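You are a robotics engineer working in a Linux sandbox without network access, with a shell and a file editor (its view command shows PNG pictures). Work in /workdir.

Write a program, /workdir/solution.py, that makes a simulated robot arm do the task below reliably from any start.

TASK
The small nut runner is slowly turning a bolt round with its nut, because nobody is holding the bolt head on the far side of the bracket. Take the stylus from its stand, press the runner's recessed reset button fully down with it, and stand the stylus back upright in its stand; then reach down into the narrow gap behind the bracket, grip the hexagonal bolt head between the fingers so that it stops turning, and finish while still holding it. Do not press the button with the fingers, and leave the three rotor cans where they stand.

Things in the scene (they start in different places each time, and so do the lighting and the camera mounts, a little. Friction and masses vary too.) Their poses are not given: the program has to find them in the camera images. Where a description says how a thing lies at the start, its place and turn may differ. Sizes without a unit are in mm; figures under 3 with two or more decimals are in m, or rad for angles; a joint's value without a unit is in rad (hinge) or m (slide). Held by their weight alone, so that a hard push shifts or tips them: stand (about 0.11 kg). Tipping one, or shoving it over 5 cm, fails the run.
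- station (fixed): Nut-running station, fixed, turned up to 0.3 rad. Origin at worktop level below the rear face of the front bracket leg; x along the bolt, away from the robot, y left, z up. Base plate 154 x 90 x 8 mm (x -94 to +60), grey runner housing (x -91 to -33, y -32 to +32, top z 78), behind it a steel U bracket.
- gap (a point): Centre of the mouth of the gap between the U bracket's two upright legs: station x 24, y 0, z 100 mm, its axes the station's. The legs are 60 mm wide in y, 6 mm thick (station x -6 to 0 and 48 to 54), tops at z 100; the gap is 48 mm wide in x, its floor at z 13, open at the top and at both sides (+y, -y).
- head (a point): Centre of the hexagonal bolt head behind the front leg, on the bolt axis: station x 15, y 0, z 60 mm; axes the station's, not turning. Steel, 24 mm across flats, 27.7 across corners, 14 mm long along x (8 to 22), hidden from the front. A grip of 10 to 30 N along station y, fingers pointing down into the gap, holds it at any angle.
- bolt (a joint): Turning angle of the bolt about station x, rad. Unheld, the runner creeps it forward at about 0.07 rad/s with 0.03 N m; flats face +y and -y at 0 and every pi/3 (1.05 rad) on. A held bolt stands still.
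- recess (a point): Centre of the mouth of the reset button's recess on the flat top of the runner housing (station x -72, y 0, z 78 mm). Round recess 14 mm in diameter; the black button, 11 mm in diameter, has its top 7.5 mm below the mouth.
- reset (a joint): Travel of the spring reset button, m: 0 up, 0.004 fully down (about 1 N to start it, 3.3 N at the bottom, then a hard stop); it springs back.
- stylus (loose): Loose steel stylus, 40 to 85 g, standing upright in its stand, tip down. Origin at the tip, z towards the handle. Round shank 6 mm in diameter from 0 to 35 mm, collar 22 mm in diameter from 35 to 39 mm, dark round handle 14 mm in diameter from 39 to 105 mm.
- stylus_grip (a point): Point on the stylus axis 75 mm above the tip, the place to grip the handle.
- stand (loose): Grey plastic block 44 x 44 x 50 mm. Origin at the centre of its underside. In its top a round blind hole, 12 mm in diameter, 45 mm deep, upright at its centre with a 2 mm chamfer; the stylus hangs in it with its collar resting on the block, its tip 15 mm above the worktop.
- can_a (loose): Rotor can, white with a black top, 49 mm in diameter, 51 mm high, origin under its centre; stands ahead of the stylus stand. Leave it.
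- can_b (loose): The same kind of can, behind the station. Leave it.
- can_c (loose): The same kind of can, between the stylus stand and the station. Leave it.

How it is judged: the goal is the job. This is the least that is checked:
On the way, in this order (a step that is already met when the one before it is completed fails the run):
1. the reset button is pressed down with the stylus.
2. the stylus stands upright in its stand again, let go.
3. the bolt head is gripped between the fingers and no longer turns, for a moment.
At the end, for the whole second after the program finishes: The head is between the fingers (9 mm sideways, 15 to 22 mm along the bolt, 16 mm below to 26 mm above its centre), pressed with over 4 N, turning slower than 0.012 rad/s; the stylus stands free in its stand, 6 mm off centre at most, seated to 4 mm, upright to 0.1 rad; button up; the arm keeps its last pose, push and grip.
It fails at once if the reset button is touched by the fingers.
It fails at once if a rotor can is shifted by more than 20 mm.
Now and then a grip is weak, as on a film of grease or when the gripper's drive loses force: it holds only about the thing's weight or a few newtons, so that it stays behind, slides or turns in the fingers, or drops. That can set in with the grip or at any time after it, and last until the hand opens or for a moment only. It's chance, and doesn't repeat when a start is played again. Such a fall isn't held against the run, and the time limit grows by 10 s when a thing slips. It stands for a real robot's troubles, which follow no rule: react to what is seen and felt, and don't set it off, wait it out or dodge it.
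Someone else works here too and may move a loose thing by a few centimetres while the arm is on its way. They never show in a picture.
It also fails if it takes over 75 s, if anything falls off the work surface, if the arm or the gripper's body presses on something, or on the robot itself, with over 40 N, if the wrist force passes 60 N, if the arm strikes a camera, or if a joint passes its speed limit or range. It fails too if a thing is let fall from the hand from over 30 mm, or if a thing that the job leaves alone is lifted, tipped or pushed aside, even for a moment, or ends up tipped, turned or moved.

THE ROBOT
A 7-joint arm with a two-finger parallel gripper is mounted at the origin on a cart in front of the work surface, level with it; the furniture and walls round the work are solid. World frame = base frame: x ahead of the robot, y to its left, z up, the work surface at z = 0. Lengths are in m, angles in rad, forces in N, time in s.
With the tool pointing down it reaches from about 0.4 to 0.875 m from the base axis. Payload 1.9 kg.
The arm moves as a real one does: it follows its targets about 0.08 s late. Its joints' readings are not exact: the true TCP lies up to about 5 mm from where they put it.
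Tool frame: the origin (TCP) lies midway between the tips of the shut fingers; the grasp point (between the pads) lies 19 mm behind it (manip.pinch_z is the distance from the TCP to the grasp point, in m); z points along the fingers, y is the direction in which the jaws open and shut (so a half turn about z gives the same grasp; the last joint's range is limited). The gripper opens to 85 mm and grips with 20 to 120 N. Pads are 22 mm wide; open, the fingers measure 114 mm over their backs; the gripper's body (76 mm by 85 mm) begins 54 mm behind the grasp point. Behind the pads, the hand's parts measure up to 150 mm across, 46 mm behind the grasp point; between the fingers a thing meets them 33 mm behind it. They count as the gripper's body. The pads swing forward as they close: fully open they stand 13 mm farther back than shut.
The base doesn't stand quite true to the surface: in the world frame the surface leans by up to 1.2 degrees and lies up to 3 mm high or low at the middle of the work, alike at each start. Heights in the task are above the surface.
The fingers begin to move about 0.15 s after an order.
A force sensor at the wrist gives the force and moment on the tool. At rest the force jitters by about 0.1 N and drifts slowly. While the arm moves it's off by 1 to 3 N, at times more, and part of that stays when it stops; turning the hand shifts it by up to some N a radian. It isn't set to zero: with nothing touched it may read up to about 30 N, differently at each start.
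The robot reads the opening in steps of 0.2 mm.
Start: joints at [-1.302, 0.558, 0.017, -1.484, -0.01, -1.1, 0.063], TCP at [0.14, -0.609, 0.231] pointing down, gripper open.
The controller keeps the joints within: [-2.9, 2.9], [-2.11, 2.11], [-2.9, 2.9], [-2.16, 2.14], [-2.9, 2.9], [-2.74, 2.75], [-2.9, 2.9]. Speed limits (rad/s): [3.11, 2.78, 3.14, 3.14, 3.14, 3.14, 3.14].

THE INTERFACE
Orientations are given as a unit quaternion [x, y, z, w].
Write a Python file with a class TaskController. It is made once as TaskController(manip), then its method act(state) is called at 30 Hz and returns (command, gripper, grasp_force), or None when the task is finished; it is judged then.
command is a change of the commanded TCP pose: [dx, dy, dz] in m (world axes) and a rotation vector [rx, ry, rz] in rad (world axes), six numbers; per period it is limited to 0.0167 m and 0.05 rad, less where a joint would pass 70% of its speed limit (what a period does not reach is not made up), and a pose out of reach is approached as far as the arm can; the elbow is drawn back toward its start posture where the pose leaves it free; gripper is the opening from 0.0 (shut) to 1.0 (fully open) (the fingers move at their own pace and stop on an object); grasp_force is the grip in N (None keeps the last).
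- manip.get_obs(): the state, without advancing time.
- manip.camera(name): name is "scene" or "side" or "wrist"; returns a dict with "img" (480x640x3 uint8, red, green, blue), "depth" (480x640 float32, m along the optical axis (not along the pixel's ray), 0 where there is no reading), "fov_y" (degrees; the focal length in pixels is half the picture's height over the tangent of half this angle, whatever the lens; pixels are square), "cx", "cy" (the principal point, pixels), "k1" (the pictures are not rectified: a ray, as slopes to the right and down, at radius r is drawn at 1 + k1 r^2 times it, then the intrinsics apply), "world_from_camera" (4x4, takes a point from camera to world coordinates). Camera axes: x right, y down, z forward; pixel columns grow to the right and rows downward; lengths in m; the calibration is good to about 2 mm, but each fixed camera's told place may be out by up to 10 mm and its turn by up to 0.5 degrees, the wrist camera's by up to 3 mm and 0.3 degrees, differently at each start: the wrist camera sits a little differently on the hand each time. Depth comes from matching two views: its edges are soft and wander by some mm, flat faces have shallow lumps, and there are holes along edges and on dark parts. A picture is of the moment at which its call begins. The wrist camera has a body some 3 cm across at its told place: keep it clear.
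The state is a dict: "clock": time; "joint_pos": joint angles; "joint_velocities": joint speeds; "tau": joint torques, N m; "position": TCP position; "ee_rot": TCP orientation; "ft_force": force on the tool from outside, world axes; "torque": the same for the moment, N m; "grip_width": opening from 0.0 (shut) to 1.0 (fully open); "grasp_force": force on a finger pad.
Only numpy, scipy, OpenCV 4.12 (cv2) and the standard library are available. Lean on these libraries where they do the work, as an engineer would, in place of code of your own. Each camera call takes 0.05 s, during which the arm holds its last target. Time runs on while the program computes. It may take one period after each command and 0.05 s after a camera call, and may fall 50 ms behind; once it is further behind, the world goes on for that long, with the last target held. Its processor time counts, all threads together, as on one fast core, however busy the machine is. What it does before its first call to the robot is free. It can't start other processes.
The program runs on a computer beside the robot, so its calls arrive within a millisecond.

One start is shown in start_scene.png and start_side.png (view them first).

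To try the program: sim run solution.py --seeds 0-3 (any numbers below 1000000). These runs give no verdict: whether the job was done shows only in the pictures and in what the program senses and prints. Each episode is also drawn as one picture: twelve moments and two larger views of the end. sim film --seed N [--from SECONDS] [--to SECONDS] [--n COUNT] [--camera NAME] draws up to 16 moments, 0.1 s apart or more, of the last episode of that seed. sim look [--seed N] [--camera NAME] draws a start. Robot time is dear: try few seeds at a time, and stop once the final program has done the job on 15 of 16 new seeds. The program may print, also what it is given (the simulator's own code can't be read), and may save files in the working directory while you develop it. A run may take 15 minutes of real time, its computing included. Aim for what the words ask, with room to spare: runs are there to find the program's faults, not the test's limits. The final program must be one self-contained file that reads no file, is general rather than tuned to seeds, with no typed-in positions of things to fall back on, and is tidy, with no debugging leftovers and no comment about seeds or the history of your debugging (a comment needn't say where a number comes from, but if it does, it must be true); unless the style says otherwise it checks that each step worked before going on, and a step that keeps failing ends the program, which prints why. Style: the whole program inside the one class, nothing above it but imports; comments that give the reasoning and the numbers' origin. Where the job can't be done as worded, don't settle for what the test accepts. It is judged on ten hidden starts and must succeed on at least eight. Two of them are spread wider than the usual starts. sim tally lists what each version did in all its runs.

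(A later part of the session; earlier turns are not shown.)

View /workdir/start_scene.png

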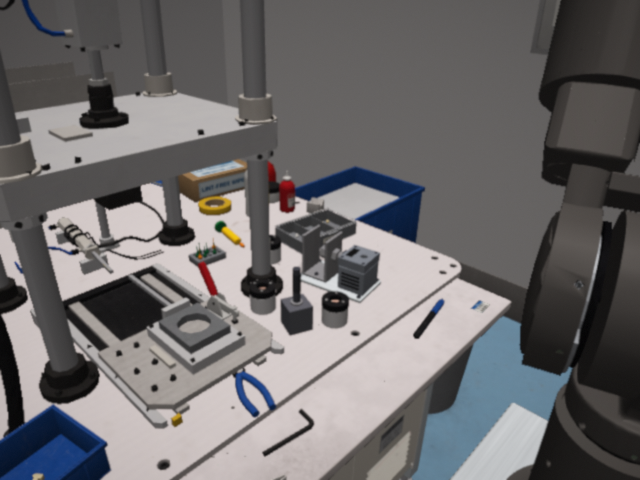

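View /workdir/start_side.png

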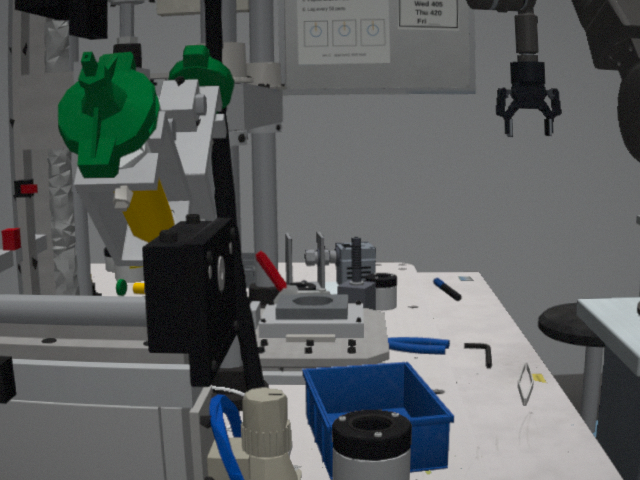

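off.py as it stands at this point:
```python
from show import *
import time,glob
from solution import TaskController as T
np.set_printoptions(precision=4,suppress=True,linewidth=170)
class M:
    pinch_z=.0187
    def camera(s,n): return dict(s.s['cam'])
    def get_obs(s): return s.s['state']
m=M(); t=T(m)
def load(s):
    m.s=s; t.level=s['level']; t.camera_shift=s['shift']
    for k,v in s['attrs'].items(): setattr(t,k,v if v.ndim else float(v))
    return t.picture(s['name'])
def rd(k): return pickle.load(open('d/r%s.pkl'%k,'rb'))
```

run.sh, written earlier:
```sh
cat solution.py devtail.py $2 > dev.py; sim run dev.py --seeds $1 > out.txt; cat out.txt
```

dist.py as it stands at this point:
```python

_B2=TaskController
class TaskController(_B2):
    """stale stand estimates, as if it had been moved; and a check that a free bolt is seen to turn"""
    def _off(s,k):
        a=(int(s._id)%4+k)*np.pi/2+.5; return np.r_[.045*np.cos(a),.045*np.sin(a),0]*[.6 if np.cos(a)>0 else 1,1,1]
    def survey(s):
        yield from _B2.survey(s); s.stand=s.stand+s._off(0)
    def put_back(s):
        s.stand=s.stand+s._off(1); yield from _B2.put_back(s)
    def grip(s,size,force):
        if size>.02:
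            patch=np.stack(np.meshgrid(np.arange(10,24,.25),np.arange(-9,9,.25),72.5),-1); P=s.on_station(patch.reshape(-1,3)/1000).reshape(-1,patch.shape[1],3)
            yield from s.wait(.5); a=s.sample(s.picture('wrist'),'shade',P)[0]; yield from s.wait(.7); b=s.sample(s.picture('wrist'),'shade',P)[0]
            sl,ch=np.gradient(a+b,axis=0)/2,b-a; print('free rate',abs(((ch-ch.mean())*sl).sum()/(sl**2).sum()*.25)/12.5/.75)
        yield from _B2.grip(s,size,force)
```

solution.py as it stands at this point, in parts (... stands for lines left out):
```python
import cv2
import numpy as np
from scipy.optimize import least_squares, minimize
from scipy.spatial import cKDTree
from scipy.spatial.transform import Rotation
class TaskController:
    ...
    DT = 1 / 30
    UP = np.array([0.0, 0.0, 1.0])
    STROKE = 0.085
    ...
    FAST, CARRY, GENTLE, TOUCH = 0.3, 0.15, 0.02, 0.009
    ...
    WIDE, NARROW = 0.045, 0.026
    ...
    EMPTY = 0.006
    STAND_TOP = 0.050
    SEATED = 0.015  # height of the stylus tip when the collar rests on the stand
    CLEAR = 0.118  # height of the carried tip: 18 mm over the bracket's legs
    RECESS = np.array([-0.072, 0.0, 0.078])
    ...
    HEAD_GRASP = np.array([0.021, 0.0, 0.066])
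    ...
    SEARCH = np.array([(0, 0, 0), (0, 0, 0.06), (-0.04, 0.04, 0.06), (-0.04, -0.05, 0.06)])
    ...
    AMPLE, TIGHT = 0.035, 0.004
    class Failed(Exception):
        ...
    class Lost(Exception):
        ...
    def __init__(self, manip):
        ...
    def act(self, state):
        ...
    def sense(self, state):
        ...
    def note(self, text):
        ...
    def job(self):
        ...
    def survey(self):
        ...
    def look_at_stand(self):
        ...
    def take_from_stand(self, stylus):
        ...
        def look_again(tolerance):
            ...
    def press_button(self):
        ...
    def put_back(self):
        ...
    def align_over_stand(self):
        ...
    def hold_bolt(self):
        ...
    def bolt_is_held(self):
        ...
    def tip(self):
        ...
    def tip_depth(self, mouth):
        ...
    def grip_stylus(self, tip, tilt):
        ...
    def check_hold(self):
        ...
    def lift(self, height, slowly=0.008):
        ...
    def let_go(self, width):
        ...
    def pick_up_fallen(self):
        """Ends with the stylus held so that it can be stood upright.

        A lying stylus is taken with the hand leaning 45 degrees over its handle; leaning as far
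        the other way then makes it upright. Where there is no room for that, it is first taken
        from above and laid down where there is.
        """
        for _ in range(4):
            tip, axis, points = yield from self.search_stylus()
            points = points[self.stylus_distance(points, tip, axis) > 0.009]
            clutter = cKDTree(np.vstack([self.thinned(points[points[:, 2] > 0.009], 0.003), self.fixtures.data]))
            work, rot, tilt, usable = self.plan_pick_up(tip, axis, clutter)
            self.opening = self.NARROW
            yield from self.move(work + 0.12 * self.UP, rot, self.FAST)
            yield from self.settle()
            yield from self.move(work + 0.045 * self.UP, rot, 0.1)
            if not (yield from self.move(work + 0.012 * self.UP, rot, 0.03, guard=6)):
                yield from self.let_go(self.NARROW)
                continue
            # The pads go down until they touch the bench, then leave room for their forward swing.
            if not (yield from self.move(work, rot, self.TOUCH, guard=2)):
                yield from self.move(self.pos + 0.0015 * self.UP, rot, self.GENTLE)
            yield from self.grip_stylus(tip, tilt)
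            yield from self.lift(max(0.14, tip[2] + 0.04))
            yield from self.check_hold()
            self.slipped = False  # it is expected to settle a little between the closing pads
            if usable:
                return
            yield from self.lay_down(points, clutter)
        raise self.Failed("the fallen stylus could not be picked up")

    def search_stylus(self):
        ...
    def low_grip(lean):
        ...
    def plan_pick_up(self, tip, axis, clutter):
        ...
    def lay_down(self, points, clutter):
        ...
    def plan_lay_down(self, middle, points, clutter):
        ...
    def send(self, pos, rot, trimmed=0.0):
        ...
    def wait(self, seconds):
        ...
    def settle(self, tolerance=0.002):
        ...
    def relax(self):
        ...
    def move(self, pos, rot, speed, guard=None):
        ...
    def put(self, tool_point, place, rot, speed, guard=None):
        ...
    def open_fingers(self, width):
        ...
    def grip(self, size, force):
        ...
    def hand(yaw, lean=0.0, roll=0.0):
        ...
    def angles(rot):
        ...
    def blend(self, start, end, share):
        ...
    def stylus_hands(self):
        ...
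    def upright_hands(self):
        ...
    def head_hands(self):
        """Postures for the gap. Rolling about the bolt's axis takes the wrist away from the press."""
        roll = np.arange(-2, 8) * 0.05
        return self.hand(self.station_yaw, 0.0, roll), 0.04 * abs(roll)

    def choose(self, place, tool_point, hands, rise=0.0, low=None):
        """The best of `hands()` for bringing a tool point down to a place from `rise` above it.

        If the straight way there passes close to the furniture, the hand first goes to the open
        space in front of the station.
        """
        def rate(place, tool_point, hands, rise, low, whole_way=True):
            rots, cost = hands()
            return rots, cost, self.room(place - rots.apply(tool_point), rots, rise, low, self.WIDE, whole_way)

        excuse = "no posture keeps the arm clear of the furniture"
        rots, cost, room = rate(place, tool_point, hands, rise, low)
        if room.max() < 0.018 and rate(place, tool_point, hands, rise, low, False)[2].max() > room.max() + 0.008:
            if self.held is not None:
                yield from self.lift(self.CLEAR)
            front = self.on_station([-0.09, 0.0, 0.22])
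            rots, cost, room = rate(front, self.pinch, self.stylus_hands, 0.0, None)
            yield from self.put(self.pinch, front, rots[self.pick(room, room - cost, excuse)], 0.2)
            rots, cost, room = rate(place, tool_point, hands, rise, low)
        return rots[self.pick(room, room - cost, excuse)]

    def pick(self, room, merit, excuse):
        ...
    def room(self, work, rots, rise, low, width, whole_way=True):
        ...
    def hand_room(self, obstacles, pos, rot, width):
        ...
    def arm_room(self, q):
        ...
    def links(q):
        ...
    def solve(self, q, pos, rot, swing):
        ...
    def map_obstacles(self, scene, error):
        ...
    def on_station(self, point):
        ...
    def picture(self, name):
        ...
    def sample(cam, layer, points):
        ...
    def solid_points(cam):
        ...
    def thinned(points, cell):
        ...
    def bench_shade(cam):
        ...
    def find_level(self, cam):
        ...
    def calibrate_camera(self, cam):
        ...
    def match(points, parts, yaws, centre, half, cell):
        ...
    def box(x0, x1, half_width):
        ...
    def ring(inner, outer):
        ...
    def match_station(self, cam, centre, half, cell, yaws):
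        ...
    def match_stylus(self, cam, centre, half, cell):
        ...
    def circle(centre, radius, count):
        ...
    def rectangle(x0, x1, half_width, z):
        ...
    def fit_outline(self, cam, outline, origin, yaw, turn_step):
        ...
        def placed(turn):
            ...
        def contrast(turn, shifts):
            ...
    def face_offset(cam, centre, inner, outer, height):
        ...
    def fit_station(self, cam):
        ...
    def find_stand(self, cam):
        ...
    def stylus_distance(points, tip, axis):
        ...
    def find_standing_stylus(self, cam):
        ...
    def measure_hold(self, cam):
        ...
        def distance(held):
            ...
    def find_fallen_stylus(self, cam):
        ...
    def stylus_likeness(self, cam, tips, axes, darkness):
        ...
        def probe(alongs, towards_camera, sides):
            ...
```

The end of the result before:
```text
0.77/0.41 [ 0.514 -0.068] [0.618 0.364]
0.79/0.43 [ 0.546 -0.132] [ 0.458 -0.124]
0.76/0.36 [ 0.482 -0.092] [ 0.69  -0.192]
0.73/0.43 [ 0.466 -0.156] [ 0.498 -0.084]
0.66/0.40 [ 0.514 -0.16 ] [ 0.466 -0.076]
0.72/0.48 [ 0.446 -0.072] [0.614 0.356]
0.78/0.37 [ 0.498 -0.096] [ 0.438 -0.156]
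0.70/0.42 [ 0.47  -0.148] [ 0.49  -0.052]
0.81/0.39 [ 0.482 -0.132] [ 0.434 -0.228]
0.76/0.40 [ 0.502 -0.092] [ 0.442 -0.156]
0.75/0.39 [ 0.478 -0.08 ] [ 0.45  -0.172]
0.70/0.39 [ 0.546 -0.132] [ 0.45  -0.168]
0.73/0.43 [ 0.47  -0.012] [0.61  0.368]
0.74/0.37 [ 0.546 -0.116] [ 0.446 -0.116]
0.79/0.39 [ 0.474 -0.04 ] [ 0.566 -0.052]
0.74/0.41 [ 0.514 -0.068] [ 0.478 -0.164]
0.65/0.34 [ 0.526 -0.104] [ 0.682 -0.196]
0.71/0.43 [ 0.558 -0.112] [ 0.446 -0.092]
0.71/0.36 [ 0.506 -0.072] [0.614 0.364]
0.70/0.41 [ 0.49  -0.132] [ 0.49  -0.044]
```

```bash
cd /workdir; python3 - <<'E'
s=open('dist.py').read()
s=s[:s.index("    def grip(")]+'''    def grip(s,size,force):
        if size>.02:
            st=s.sense
            def fake(state): st(dict(state,grasp_force=25.,grip_width=.3))
            s.sense=fake; yield from s.wait(.1); r=yield from s.bolt_is_held(); del s.sense; print('free bolt judged held:',r); yield from s.wait(.1)
        yield from _B2.grip(s,size,force)
'''
open('dist.py','w').write(s)
E
sh run.sh 12-14 dist.py | grep -v drawn; (cat drop2.py; echo "TIMES=[3.2,2.9,2.7,10.6,3.0]") > tmp.py;  sh run.sh 7,15,16,17 tmp.py | grep -v drawn
```

```text
seed 12: ran (41.72 s, 0.57 s of it while the program computed)
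  peaks (forces smoothed over 0.04 s; joint_speed as a share of its limit): {'wrist_N': 18.05, 'joint_speed': 0.46}
  printed:
    ID 32723
    17.1 s: pushed with 13 N, tip 12.9 mm down the recess.
    37.7 s: the bolt is gripped with 25 N and turns 0.055 rad/s at most.
    free bolt judged held: False
    40.4 s: the bolt is gripped with 25 N and turns 0.004 rad/s at most.
    Done at 40.4 s: button pressed, stylus in its stand, bolt held.
    planned [35, 35, 35, 35, 35, 35, 35, 35, 16] actual arm room 29 min contrast 0.61 roll 0.35 [-0.0002 -0.0003  0.0015]
seed 13: ran (40.56 s, 0.54 s of it while the program computed)
  peaks (forces smoothed over 0.04 s; joint_speed as a share of its limit): {'wrist_N': 22.13, 'joint_speed': 0.33}
  printed:
    ID 19934
    17.0 s: pushed with 14 N, tip 12.8 mm down the recess.
    36.5 s: the bolt is gripped with 25 N and turns 0.049 rad/s at most.
    free bolt judged held: False
    39.2 s: the bolt is gripped with 26 N and turns 0.003 rad/s at most.
    Done at 39.2 s: button pressed, stylus in its stand, bolt held.
    planned [35, 35, 35, 35, 35, 35, 35, 35, 35] actual arm room 33 min contrast 0.65 roll 0.05 [ 0.0008 -0.002   0.0017]
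seed 14: ran (41.86 s, 0.54 s of it while the program computed)
  peaks (forces smoothed over 0.04 s; joint_speed as a share of its limit): {'wrist_N': 17.81, 'joint_speed': 0.4}
  printed:
    ID 52980
    16.5 s: pushed with 14 N, tip 12.2 mm down the recess.
    37.8 s: the bolt is gripped with 25 N and turns 0.053 rad/s at most.
    free bolt judged held: False
    40.5 s: the bolt is gripped with 25 N and turns 0.002 rad/s at most.
    Done at 40.5 s: button pressed, stylus in its stand, bolt held.
    planned [35, 23, 31, 35, 35, 35, 35, 35, 35] actual arm room 19 min contrast 0.59 roll 0.20 [ 0.0023 -0.0008  0.0006]
3 run
seed 7: ran (74.33 s, 3.32 s of it while the program computed)
  peaks (forces smoothed over 0.04 s; joint_speed as a share of its limit): {'wrist_N': 17.35, 'joint_speed': 0.38}
  printed:
    ID 22931
    DROP at 10.725
    11.5 s: the stylus has left the fingers.
    50.6 s: pushed with 15 N, tip 12.0 mm down the recess.
    72.9 s: the bolt is gripped with 26 N and turns 0.004 rad/s at most.
    Done at 72.9 s: button pressed, stylus in its stand, bolt held.
    planned [35, 35, 35, 35, 35, 35, 35, 35, 32, 35, 35, 30, 35, 35, 35, 35, 31] actual arm room 26 min contrast 0.57 roll -0.10 [0.001  0.0005 0.0005]
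seed 15: ran (70.02 s, 2.88 s of it while the program computed)
  peaks (forces smoothed over 0.04 s; joint_speed as a share of its limit): {'wrist_N': 57.77, 'joint_speed': 0.36}
  printed:
    ID 19293
    DROP at 18.6667
    17.0 s: pushed with 13 N, tip 11.8 mm down the recess.
    19.5 s: the stylus has left the fingers.
    68.6 s: the bolt is gripped with 26 N and turns 0.004 rad/s at most.
    Done at 68.6 s: button pressed, stylus in its stand, bolt held.
    planned [35, 35, 35, 35, 35, 35, 35, 35, 35, 7, 31, 35, 8, 35, 35, 35, 35] actual arm room 8 min contrast 0.64 roll -0.00 [0.0007 0.0025 0.0007]
seed 16: ran (33.38 s, 0.68 s of it while the program computed)
  peaks (forces smoothed over 0.04 s; joint_speed as a share of its limit): {'wrist_N': 17.35, 'joint_speed': 0.37}
  printed:
    ID 46773
    DROP at 19.1417
    16.3 s: pushed with 13 N, tip 12.5 mm down the recess.
    19.8 s: the grip on the stylus is weak or has slipped.
    20.0 s: the stylus has left the fingers.
    32.0 s: the bolt is gripped with 24 N and turns 0.003 rad/s at most.
    Done at 32.0 s: button pressed, stylus in its stand, bolt held.
    planned [35, 31, 35, 35, 35, 35, 35, 35, 35] actual arm room 26 min contrast 0.64 roll 0.00 [0.0021 0.0004 0.0014]
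seed 17: ran (20.25 s, 1.6 s of it while the program computed)
  peaks (forces smoothed over 0.04 s; joint_speed as a share of its limit): {'wrist_N': 8.39, 'joint_speed': 0.23}
  printed:
    ID 107992
    DROP at 12.4667
    13.3 s: the stylus has left the fingers.
    Stopped at 18.3 s: the fallen stylus lies where the fingers do not fit.
    planned [35, 34, 35, 35, 35, 35, 35] actual arm room 28 min contrast 0.68 roll -0.00 [-0.0008  0.0001  0.0021]
4 run
```

```bash
cd /workdir; python3 -c "
from off import *
S,L=rd(19293); F=np.array([l['ft_force'] for l in L]); d=np.linalg.norm(F[4:]-F[:-4],axis=1)
print([(round(L[i+4]['clock'],1),round(d[i])) for i in range(len(d)) if d[i]>13]); i=d.argmax()
for l in L[i-6:i+14]: print(round(l['clock'],2),(l['pos']*1000).round(1),(l['goal']*1000).round(1),l['ft_force'].round(1),round(l['grip_width']*85,1),round(l['grasp_force'],1))
print([(j,round(s['state']['clock'],1)) for j,s in enumerate(S)])
I=[draw(s,j) for j,s in enumerate(S) if abs(s['state']['clock']-L[i]['clock'])<7][:5]
S,L=rd(107992); I+=[draw(S[-1],'s17')]
cv2.imwrite('a.png',grid(I,3))"
```

View /workdir/a.png

```text
[(28.7, 26), (28.7, 27), (28.8, 27), (28.8, 18), (29.0, 17), (29.0, 32), (29.1, 38), (29.1, 26), (29.2, 22), (29.2, 29), (29.2, 16), (29.8, 24), (29.9, 32), (29.9, 32), (29.9, 26), (57.0, 16), (57.0, 15)]
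28.73 [ 456.6 -195.3   -0.1] [ 456.7 -195.3    0.8] [-2.8  1.1 31.4] 26.1 13.5
28.77 [ 456.6 -195.3   -0. ] [ 456.7 -195.3    1.3] [-2.8  1.  31.5] 26.1 13.5
28.8 [ 456.6 -195.3   -0.1] [ 456.7 -195.3    1.6] [-2.7  1.1 31.5] 26.1 13.6
28.83 [ 456.6 -195.3   -0. ] [ 456.7 -195.3    1.6] [-2.7  1.  31.6] 26.1 13.6
28.87 [ 456.6 -195.3   -0. ] [ 456.7 -195.3    1.6] [-2.8  1.1 31.7] 26.1 13.6
28.9 [ 456.7 -195.3   -0. ] [ 456.7 -195.3    1.6] [-2.7  1.2 31.6] 26.1 13.7
28.93 [ 456.6 -195.3   -0. ] [ 456.7 -195.3    1.6] [-2.7  1.2 31.7] 26.1 13.7
28.97 [ 456.6 -195.3   -0.1] [ 456.7 -195.3    1.6] [-2.7  1.1 31.7] 26.1 13.7
29.0 [ 456.5 -195.3    0. ] [ 456.7 -195.3    1.7] [-12.   -0.   46.3] 24.9 20.8
29.03 [ 456.  -195.3    0.2] [ 456.7 -195.3    2. ] [-10.9  -6.2  61.9] 21.4 28.6
29.07 [ 456.  -195.3    0.2] [ 456.7 -195.3    2.3] [-11.3  -4.8  68.3] 20.2 32.0
29.1 [ 456.1 -195.3    0.3] [ 456.7 -195.3    2.6] [-10.   -7.2  54.9] 19.2 25.1
29.13 [ 455.9 -195.3    0.3] [ 456.7 -195.3    2.9] [-12.6  -6.5  47.2] 18.2 21.4
29.17 [ 456.  -195.2    0.4] [ 456.7 -195.3    2.9] [-12.3  -6.   40.2] 17.3 17.8
29.2 [ 456.  -195.2    0.4] [ 456.7 -195.3    3. ] [-11.5  -6.2  39.4] 16.3 17.5
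29.23 [ 456.  -195.2    0.4] [ 456.7 -195.3    3. ] [-12.2  -5.9  38.7] 15.3 17.2
29.27 [ 455.9 -195.2    0.4] [ 456.7 -195.3    3. ] [-11.   -5.3  37.4] 14.5 16.4
29.3 [ 456.  -195.2    0.5] [ 456.7 -195.3    3.1] [-10.9  -4.8  38.5] 13.5 17.7
29.33 [ 455.9 -195.2    0.5] [ 456.7 -195.3    3.2] [-12.1  -5.5  41.9] 12.9 32.3
29.37 [ 456.  -195.1    0.6] [ 456.7 -195.3    3.2] [-7.3 -5.2 39. ] 12.4 47.2
[(0, 0.0), (1, 2.5), (2, 4.4), (3, 5.0), (4, 7.1), (5, 10.3), (6, 13.3), (7, 14.2), (8, 17.0), (9, 21.5), (10, 22.9), (11, 23.9), (12, 31.8), (13, 39.3), (14, 40.3), (15, 48.9), (16, 51.2), (17, 53.4), (18, 54.9), (19, 57.0), (20, 60.2), (21, 63.0), (22, 67.3), (23, 68.6)]
```

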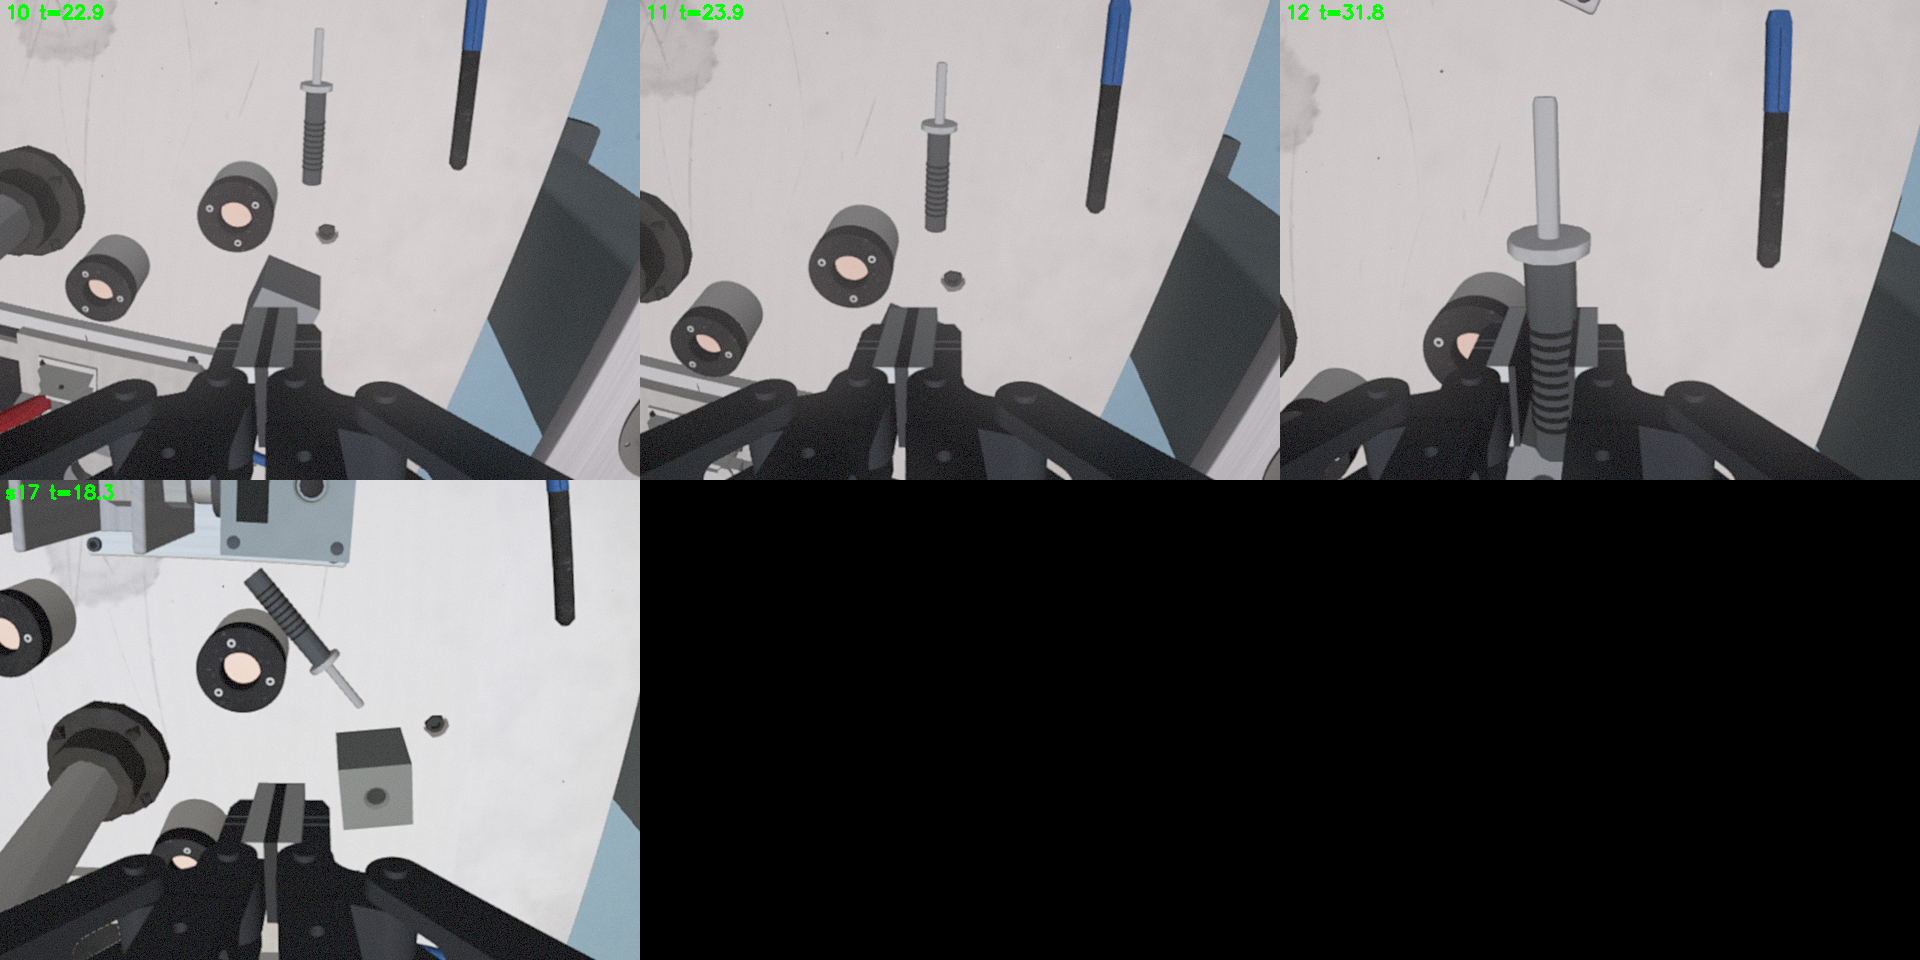

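```bash
cd /workdir; python3 - <<'E'
s=open('solution.py').read()
def sub(a,b):
    global s
    assert a in s,a
    s=s.replace(a,b)
sub('''            # The pads go down until they touch the bench, then leave room for their forward swing.
            if not (yield from self.move(work, rot, self.TOUCH, guard=2)):
                yield from self.move(self.pos + 0.0015 * self.UP, rot, self.GENTLE)
''','''            # The pads go down until they touch the bench, then up until it lets go of them.
            rest = self.force
            if not (yield from self.move(work, rot, self.TOUCH, guard=2)):
                yield from self.relax()
                for _ in range(30):
                    yield self.send(self.goal[0] + self.TOUCH * self.DT * self.UP, rot)
                    if (self.force - rest)[2] < 1.5:
                        break
                yield from self.wait(0.2)
''')
sub('''        If the straight way there passes close to the furniture, the hand first goes to the open
        space in front of the station.
''','''        If the straight way there passes close to the furniture, or forces a worse posture, the
        hand first goes to the open space in front of the station.
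''')
sub('''        if room.max() < 0.018 and rate(place, tool_point, hands, rise, low, False)[2].max() > room.max() + 0.008:
''','''        if ((room - cost).max() < 0.025
                and (rate(place, tool_point, hands, rise, low, False)[2] - cost).max() > (room - cost).max() + 0.008):
''')
open('solution.py','w').write(s)
E
sh run.sh 15,20 tmp.py | grep -v drawn; sim run solution.py --seeds 100-107 | grep -v drawn
```

```text
seed 15: ran (72.92 s, 2.82 s of it while the program computed)
  peaks (forces smoothed over 0.04 s; joint_speed as a share of its limit): {'wrist_N': 25.92, 'joint_speed': 0.36}
  printed:
    ID 19293
    DROP at 18.6333
    17.2 s: pushed with 14 N, tip 11.7 mm down the recess.
    19.5 s: the stylus has left the fingers.
    71.5 s: the bolt is gripped with 25 N and turns 0.004 rad/s at most.
    Done at 71.5 s: button pressed, stylus in its stand, bolt held.
    planned [35, 35, 35, 35, 35, 35, 35, 35, 35, 7, 35, 35, 5, 35, 35, 35, 35] actual arm room 5 min contrast 0.64 roll -0.00 [0.0006 0.0025 0.0007]
seed 20: ran (27.5 s, 1.62 s of it while the program computed)
  peaks (forces smoothed over 0.04 s; joint_speed as a share of its limit): {'wrist_N': 14.38, 'joint_speed': 0.27}
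  printed:
    ID 91491
    DROP at 11.1167
    12.0 s: the stylus has left the fingers.
    25.9 s: the grip on the stylus is weak or has slipped.
    Stopped at 25.9 s: there is no room to turn the fallen stylus round.
    planned [35, 35, 35, 35, 35, 35, 35, 8] actual arm room 15 min contrast 0.58 roll 0.00 [ 0.0007 -0.0005  0.0012]
2 run
seed 100: ran (38.93 s, 0.65 s of it while the program computed)
  peaks (forces smoothed over 0.04 s; joint_speed as a share of its limit): {'wrist_N': 19.5, 'joint_speed': 0.38}
  printed:
    17.7 s: pushed with 14 N, tip 12.5 mm down the recess.
    37.6 s: the bolt is gripped with 27 N and turns 0.004 rad/s at most.
    Done at 37.6 s: button pressed, stylus in its stand, bolt held.
seed 101: ran (39.91 s, 0.46 s of it while the program computed)
  peaks (forces smoothed over 0.04 s; joint_speed as a share of its limit): {'wrist_N': 24.11, 'joint_speed': 0.38}
  printed:
    17.3 s: pushed with 12 N, tip 12.8 mm down the recess.
    38.6 s: the bolt is gripped with 25 N and turns 0.004 rad/s at most.
    Done at 38.6 s: button pressed, stylus in its stand, bolt held.
seed 102: ran (38.28 s, 0.56 s of it while the program computed)
  peaks (forces smoothed over 0.04 s; joint_speed as a share of its limit): {'wrist_N': 24.09, 'joint_speed': 0.37}
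  printed:
    17.2 s: pushed with 14 N, tip 13.1 mm down the recess.
    36.9 s: the bolt is gripped with 26 N and turns 0.004 rad/s at most.
    Done at 36.9 s: button pressed, stylus in its stand, bolt held.
seed 103: ran (39.78 s, 0.5 s of it while the program computed)
  peaks (forces smoothed over 0.04 s; joint_speed as a share of its limit): {'wrist_N': 24.85, 'joint_speed': 0.39}
  printed:
    18.6 s: pushed with 13 N, tip 12.1 mm down the recess.
    38.4 s: the bolt is gripped with 27 N and turns 0.003 rad/s at most.
    Done at 38.4 s: button pressed, stylus in its stand, bolt held.
seed 104: ran (38.65 s, 0.47 s of it while the program computed)
  peaks (forces smoothed over 0.04 s; joint_speed as a share of its limit): {'wrist_N': 17.64, 'joint_speed': 0.39}
  printed:
    17.1 s: pushed with 13 N, tip 12.5 mm down the recess.
    37.3 s: the bolt is gripped with 25 N and turns 0.004 rad/s at most.
    Done at 37.3 s: button pressed, stylus in its stand, bolt held.
seed 105: ran (37.78 s, 0.57 s of it while the program computed)
  peaks (forces smoothed over 0.04 s; joint_speed as a share of its limit): {'wrist_N': 30.55, 'joint_speed': 0.32}
  printed:
    15.9 s: pushed with 13 N, tip 13.2 mm down the recess.
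    36.4 s: the bolt is gripped with 26 N and turns 0.006 rad/s at most.
    Done at 36.4 s: button pressed, stylus in its stand, bolt held.
seed 106: ran (38.17 s, 0.52 s of it while the program computed)
  peaks (forces smoothed over 0.04 s; joint_speed as a share of its limit): {'wrist_N': 18.99, 'joint_speed': 0.4}
  printed:
    17.1 s: pushed with 13 N, tip 12.5 mm down the recess.
    36.8 s: the bolt is gripped with 26 N and turns 0.005 rad/s at most.
    Done at 36.8 s: button pressed, stylus in its stand, bolt held.
seed 107: ran (61.17 s, 0.7 s of it while the program computed)
  peaks (forces smoothed over 0.04 s; joint_speed as a share of its limit): {'wrist_N': 14.12, 'joint_speed': 0.36}
  printed:
    16.5 s: the grip on the stylus is weak or has slipped.
    16.5 s: pushed with 3 N, tip 11.5 mm down the recess.
    40.9 s: pushed with 13 N, tip 12.5 mm down the recess.
    59.8 s: the bolt is gripped with 27 N and turns 0.002 rad/s at most.
    Done at 59.8 s: button pressed, stylus in its stand, bolt held.
8 run
```

```bash
cd /workdir; sim run solution.py --seeds 108-115 | grep -v -E "printed"; sim tally | tail -4; python3 -c "
import cv2,glob,numpy as np,os
fs=[max(glob.glob('pics/film_*_%d.png'%s),key=os.path.getmtime) for s in range(100,116) if glob.glob('pics/film_*_%d.png'%s)]
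print(len(fs),fs[7:8])
I=[cv2.imread(f)[675:] for f in fs]; I=[np.hstack([i[130:450,130:430],cv2.resize(i[130:290,830:1010],(360,320))]) for i in I]
while len(I)%3: I.append(I[0]*0)
cv2.imwrite('a.png',np.vstack([np.hstack(I[i:i+3]) for i in range(0,len(I),3)]))"
```

View /workdir/a.png

```text
seed 108: ran (38.81 s, 0.56 s of it while the program computed)
  peaks (forces smoothed over 0.04 s; joint_speed as a share of its limit): {'wrist_N': 19.59, 'joint_speed': 0.39}
    17.6 s: pushed with 12 N, tip 12.2 mm down the recess.
    37.5 s: the bolt is gripped with 26 N and turns 0.002 rad/s at most.
    Done at 37.5 s: button pressed, stylus in its stand, bolt held.
seed 109: ran (38.9 s, 0.58 s of it while the program computed)
  peaks (forces smoothed over 0.04 s; joint_speed as a share of its limit): {'wrist_N': 32.58, 'joint_speed': 0.4}
    16.7 s: pushed with 14 N, tip 12.9 mm down the recess.
    37.5 s: the bolt is gripped with 25 N and turns 0.006 rad/s at most.
    Done at 37.5 s: button pressed, stylus in its stand, bolt held.
seed 110: ran (61.95 s, 0.72 s of it while the program computed)
  peaks (forces smoothed over 0.04 s; joint_speed as a share of its limit): {'wrist_N': 27.36, 'joint_speed': 0.38}
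    18.5 s: pushed with 3 N, tip 11.5 mm down the recess.
    40.3 s: pushed with 15 N, tip 12.5 mm down the recess.
    60.6 s: the bolt is gripped with 30 N and turns 0.003 rad/s at most.
    Done at 60.6 s: button pressed, stylus in its stand, bolt held.
seed 111: ran (37.73 s, 0.58 s of it while the program computed)
  peaks (forces smoothed over 0.04 s; joint_speed as a share of its limit): {'wrist_N': 20.74, 'joint_speed': 0.33}
    16.9 s: pushed with 14 N, tip 12.8 mm down the recess.
    36.4 s: the bolt is gripped with 25 N and turns 0.004 rad/s at most.
    Done at 36.4 s: button pressed, stylus in its stand, bolt held.
seed 112: ran (52.56 s, 0.74 s of it while the program computed)
  peaks (forces smoothed over 0.04 s; joint_speed as a share of its limit): {'wrist_N': 18.31, 'joint_speed': 0.35}
    11.1 s: the grip on the stylus is weak or has slipped.
    31.5 s: pushed with 13 N, tip 12.4 mm down the recess.
    51.2 s: the bolt is gripped with 25 N and turns 0.004 rad/s at most.
    Done at 51.2 s: button pressed, stylus in its stand, bolt held.
seed 113: ran (38.23 s, 0.54 s of it while the program computed)
  peaks (forces smoothed over 0.04 s; joint_speed as a share of its limit): {'wrist_N': 18.98, 'joint_speed': 0.35}
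    16.3 s: pushed with 14 N, tip 13.0 mm down the recess.
    36.9 s: the bolt is gripped with 26 N and turns 0.008 rad/s at most.
    Done at 36.9 s: button pressed, stylus in its stand, bolt held.
seed 114: ran (38.84 s, 0.53 s of it while the program computed)
  peaks (forces smoothed over 0.04 s; joint_speed as a share of its limit): {'wrist_N': 28.85, 'joint_speed': 0.32}
    16.0 s: pushed with 12 N, tip 12.7 mm down the recess.
    37.5 s: the bolt is gripped with 26 N and turns 0.003 rad/s at most.
    Done at 37.5 s: button pressed, stylus in its stand, bolt held.
seed 115: ran (37.86 s, 0.54 s of it while the program computed)
  peaks (forces smoothed over 0.04 s; joint_speed as a share of its limit): {'wrist_N': 20.55, 'joint_speed': 0.39}
    17.2 s: pushed with 15 N, tip 11.8 mm down the recess.
    36.5 s: the bolt is gripped with 25 N and turns 0.002 rad/s at most.
    Done at 36.5 s: button pressed, stylus in its stand, bolt held.
seed 108 drawn, picture: /workdir/pics/film_81_108.png
seed 109 drawn, picture: /workdir/pics/film_81_109.png
seed 110 drawn, picture: /workdir/pics/film_81_110.png
seed 111 drawn, picture: /workdir/pics/film_81_111.png
seed 112 drawn, picture: /workdir/pics/film_81_112.png
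seed 113 drawn, picture: /workdir/pics/film_81_113.png
seed 114 drawn, picture: /workdir/pics/film_81_114.png
seed 115 drawn, picture: /workdir/pics/film_81_115.png
8 run
version 12, dev.py: 3 runs, on seeds 12-14; peak wrist force 22 N, highest fall 0 mm, largest shift of a thing to be left alone 0 mm
version 13, dev.py: 4 runs, on seeds 7,15-17; peak wrist force 58 N, highest fall 95 mm, largest shift of a thing to be left alone 1 mm
version 14, dev.py: 2 runs, on seeds 15,20; peak wrist force 26 N, highest fall 55 mm, largest shift of a thing to be left alone 0 mm
version 15, solution.py as it stands: 16 runs, on seeds 100-115; peak wrist force 33 N, highest fall 0 mm, largest shift of a thing to be left alone 0 mm
16 ['pics/film_73_107.png']
```

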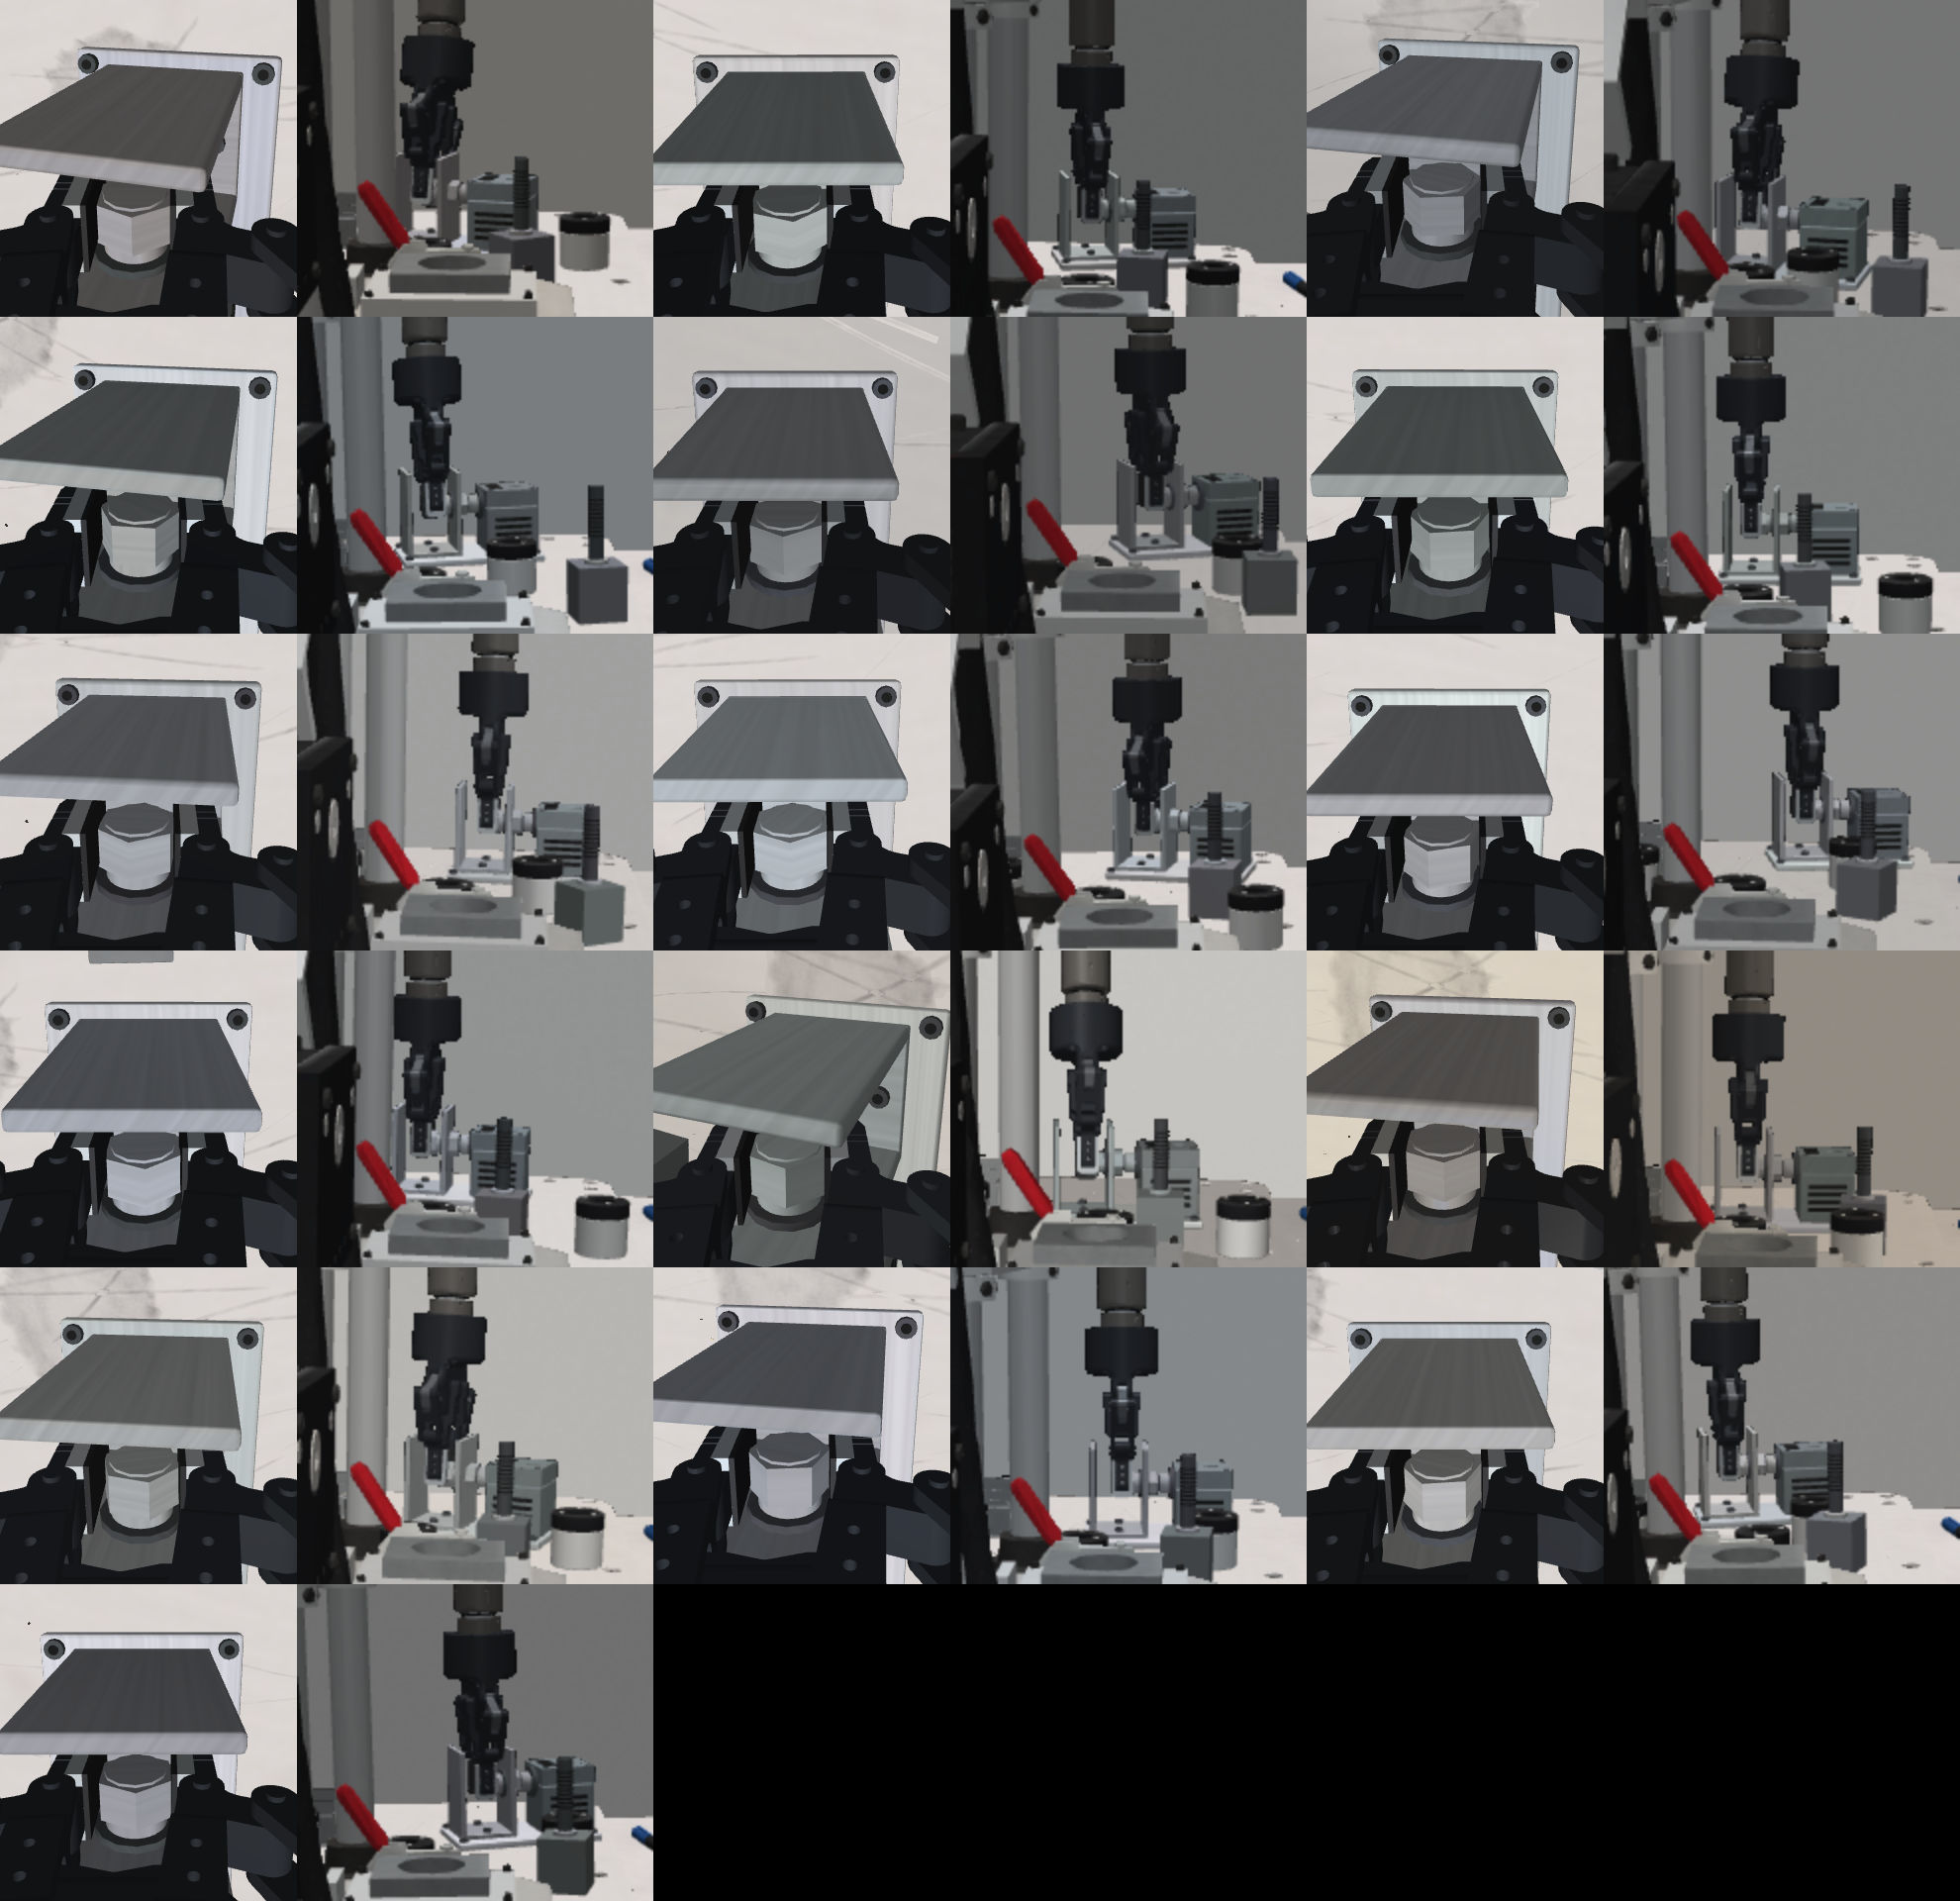

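```bash
cd /workdir; mkdir -p scratch; for f in *.py *.sh out.txt a.png b.png c.png d __pycache__; do [ "$f" != solution.py ] && mv $f scratch/ 2>/dev/null; done; ls; grep -nE "print\(|open\(|seed" solution.py; sim tally
```

```text
pics
scratch
solution.py
start_scene.png
start_side.png
69:            print(f"Done at {state['clock']:.1f} s: button pressed, stylus in its stand, bolt held.")
71:            print(f"Stopped at {state['clock']:.1f} s: {why}.")
83:        print(f"{self.state['clock']:.1f} s: {text}.")
versions 1-3: 21 runs
version 4, dev.py: 1 runs, on seeds 0; peak wrist force 47 N, highest fall 0 mm, largest shift of a thing to be left alone 0 mm
version 5, dev.py: 10 runs, on seeds 1-10; peak wrist force 27 N, highest fall 0 mm, largest shift of a thing to be left alone 0 mm
version 6, dev.py: 4 runs, on seeds 1-4; peak wrist force 18 N, highest fall 96 mm, largest shift of a thing to be left alone 0 mm
version 7, dev.py: 4 runs, on seeds 1-4; peak wrist force 20 N, highest fall 95 mm, largest shift of a thing to be left alone 3 mm
version 8, dev.py: 3 runs, on seeds 2-4; peak wrist force 61 N, highest fall 84 mm, largest shift of a thing to be left alone 8 mm
version 9, dev.py: 5 runs, on seeds 2-6; peak wrist force 29 N, highest fall 98 mm, largest shift of a thing to be left alone 0 mm
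version 10, dev.py: 4 runs, on seeds 2,5-7; peak wrist force 63 N, highest fall 1113 mm, largest shift of a thing to be left alone 0 mm
version 11, dev.py: 4 runs, on seeds 11-14; peak wrist force 19 N, highest fall 0 mm, largest shift of a thing to be left alone 0 mm
version 12, dev.py: 3 runs, on seeds 12-14; peak wrist force 22 N, highest fall 0 mm, largest shift of a thing to be left alone 0 mm
version 13, dev.py: 4 runs, on seeds 7,15-17; peak wrist force 58 N, highest fall 95 mm, largest shift of a thing to be left alone 1 mm
version 14, dev.py: 2 runs, on seeds 15,20; peak wrist force 26 N, highest fall 55 mm, largest shift of a thing to be left alone 0 mm
version 15, solution.py as it stands: 16 runs, on seeds 100-115; peak wrist force 33 N, highest fall 0 mm, largest shift of a thing to be left alone 0 mm
```

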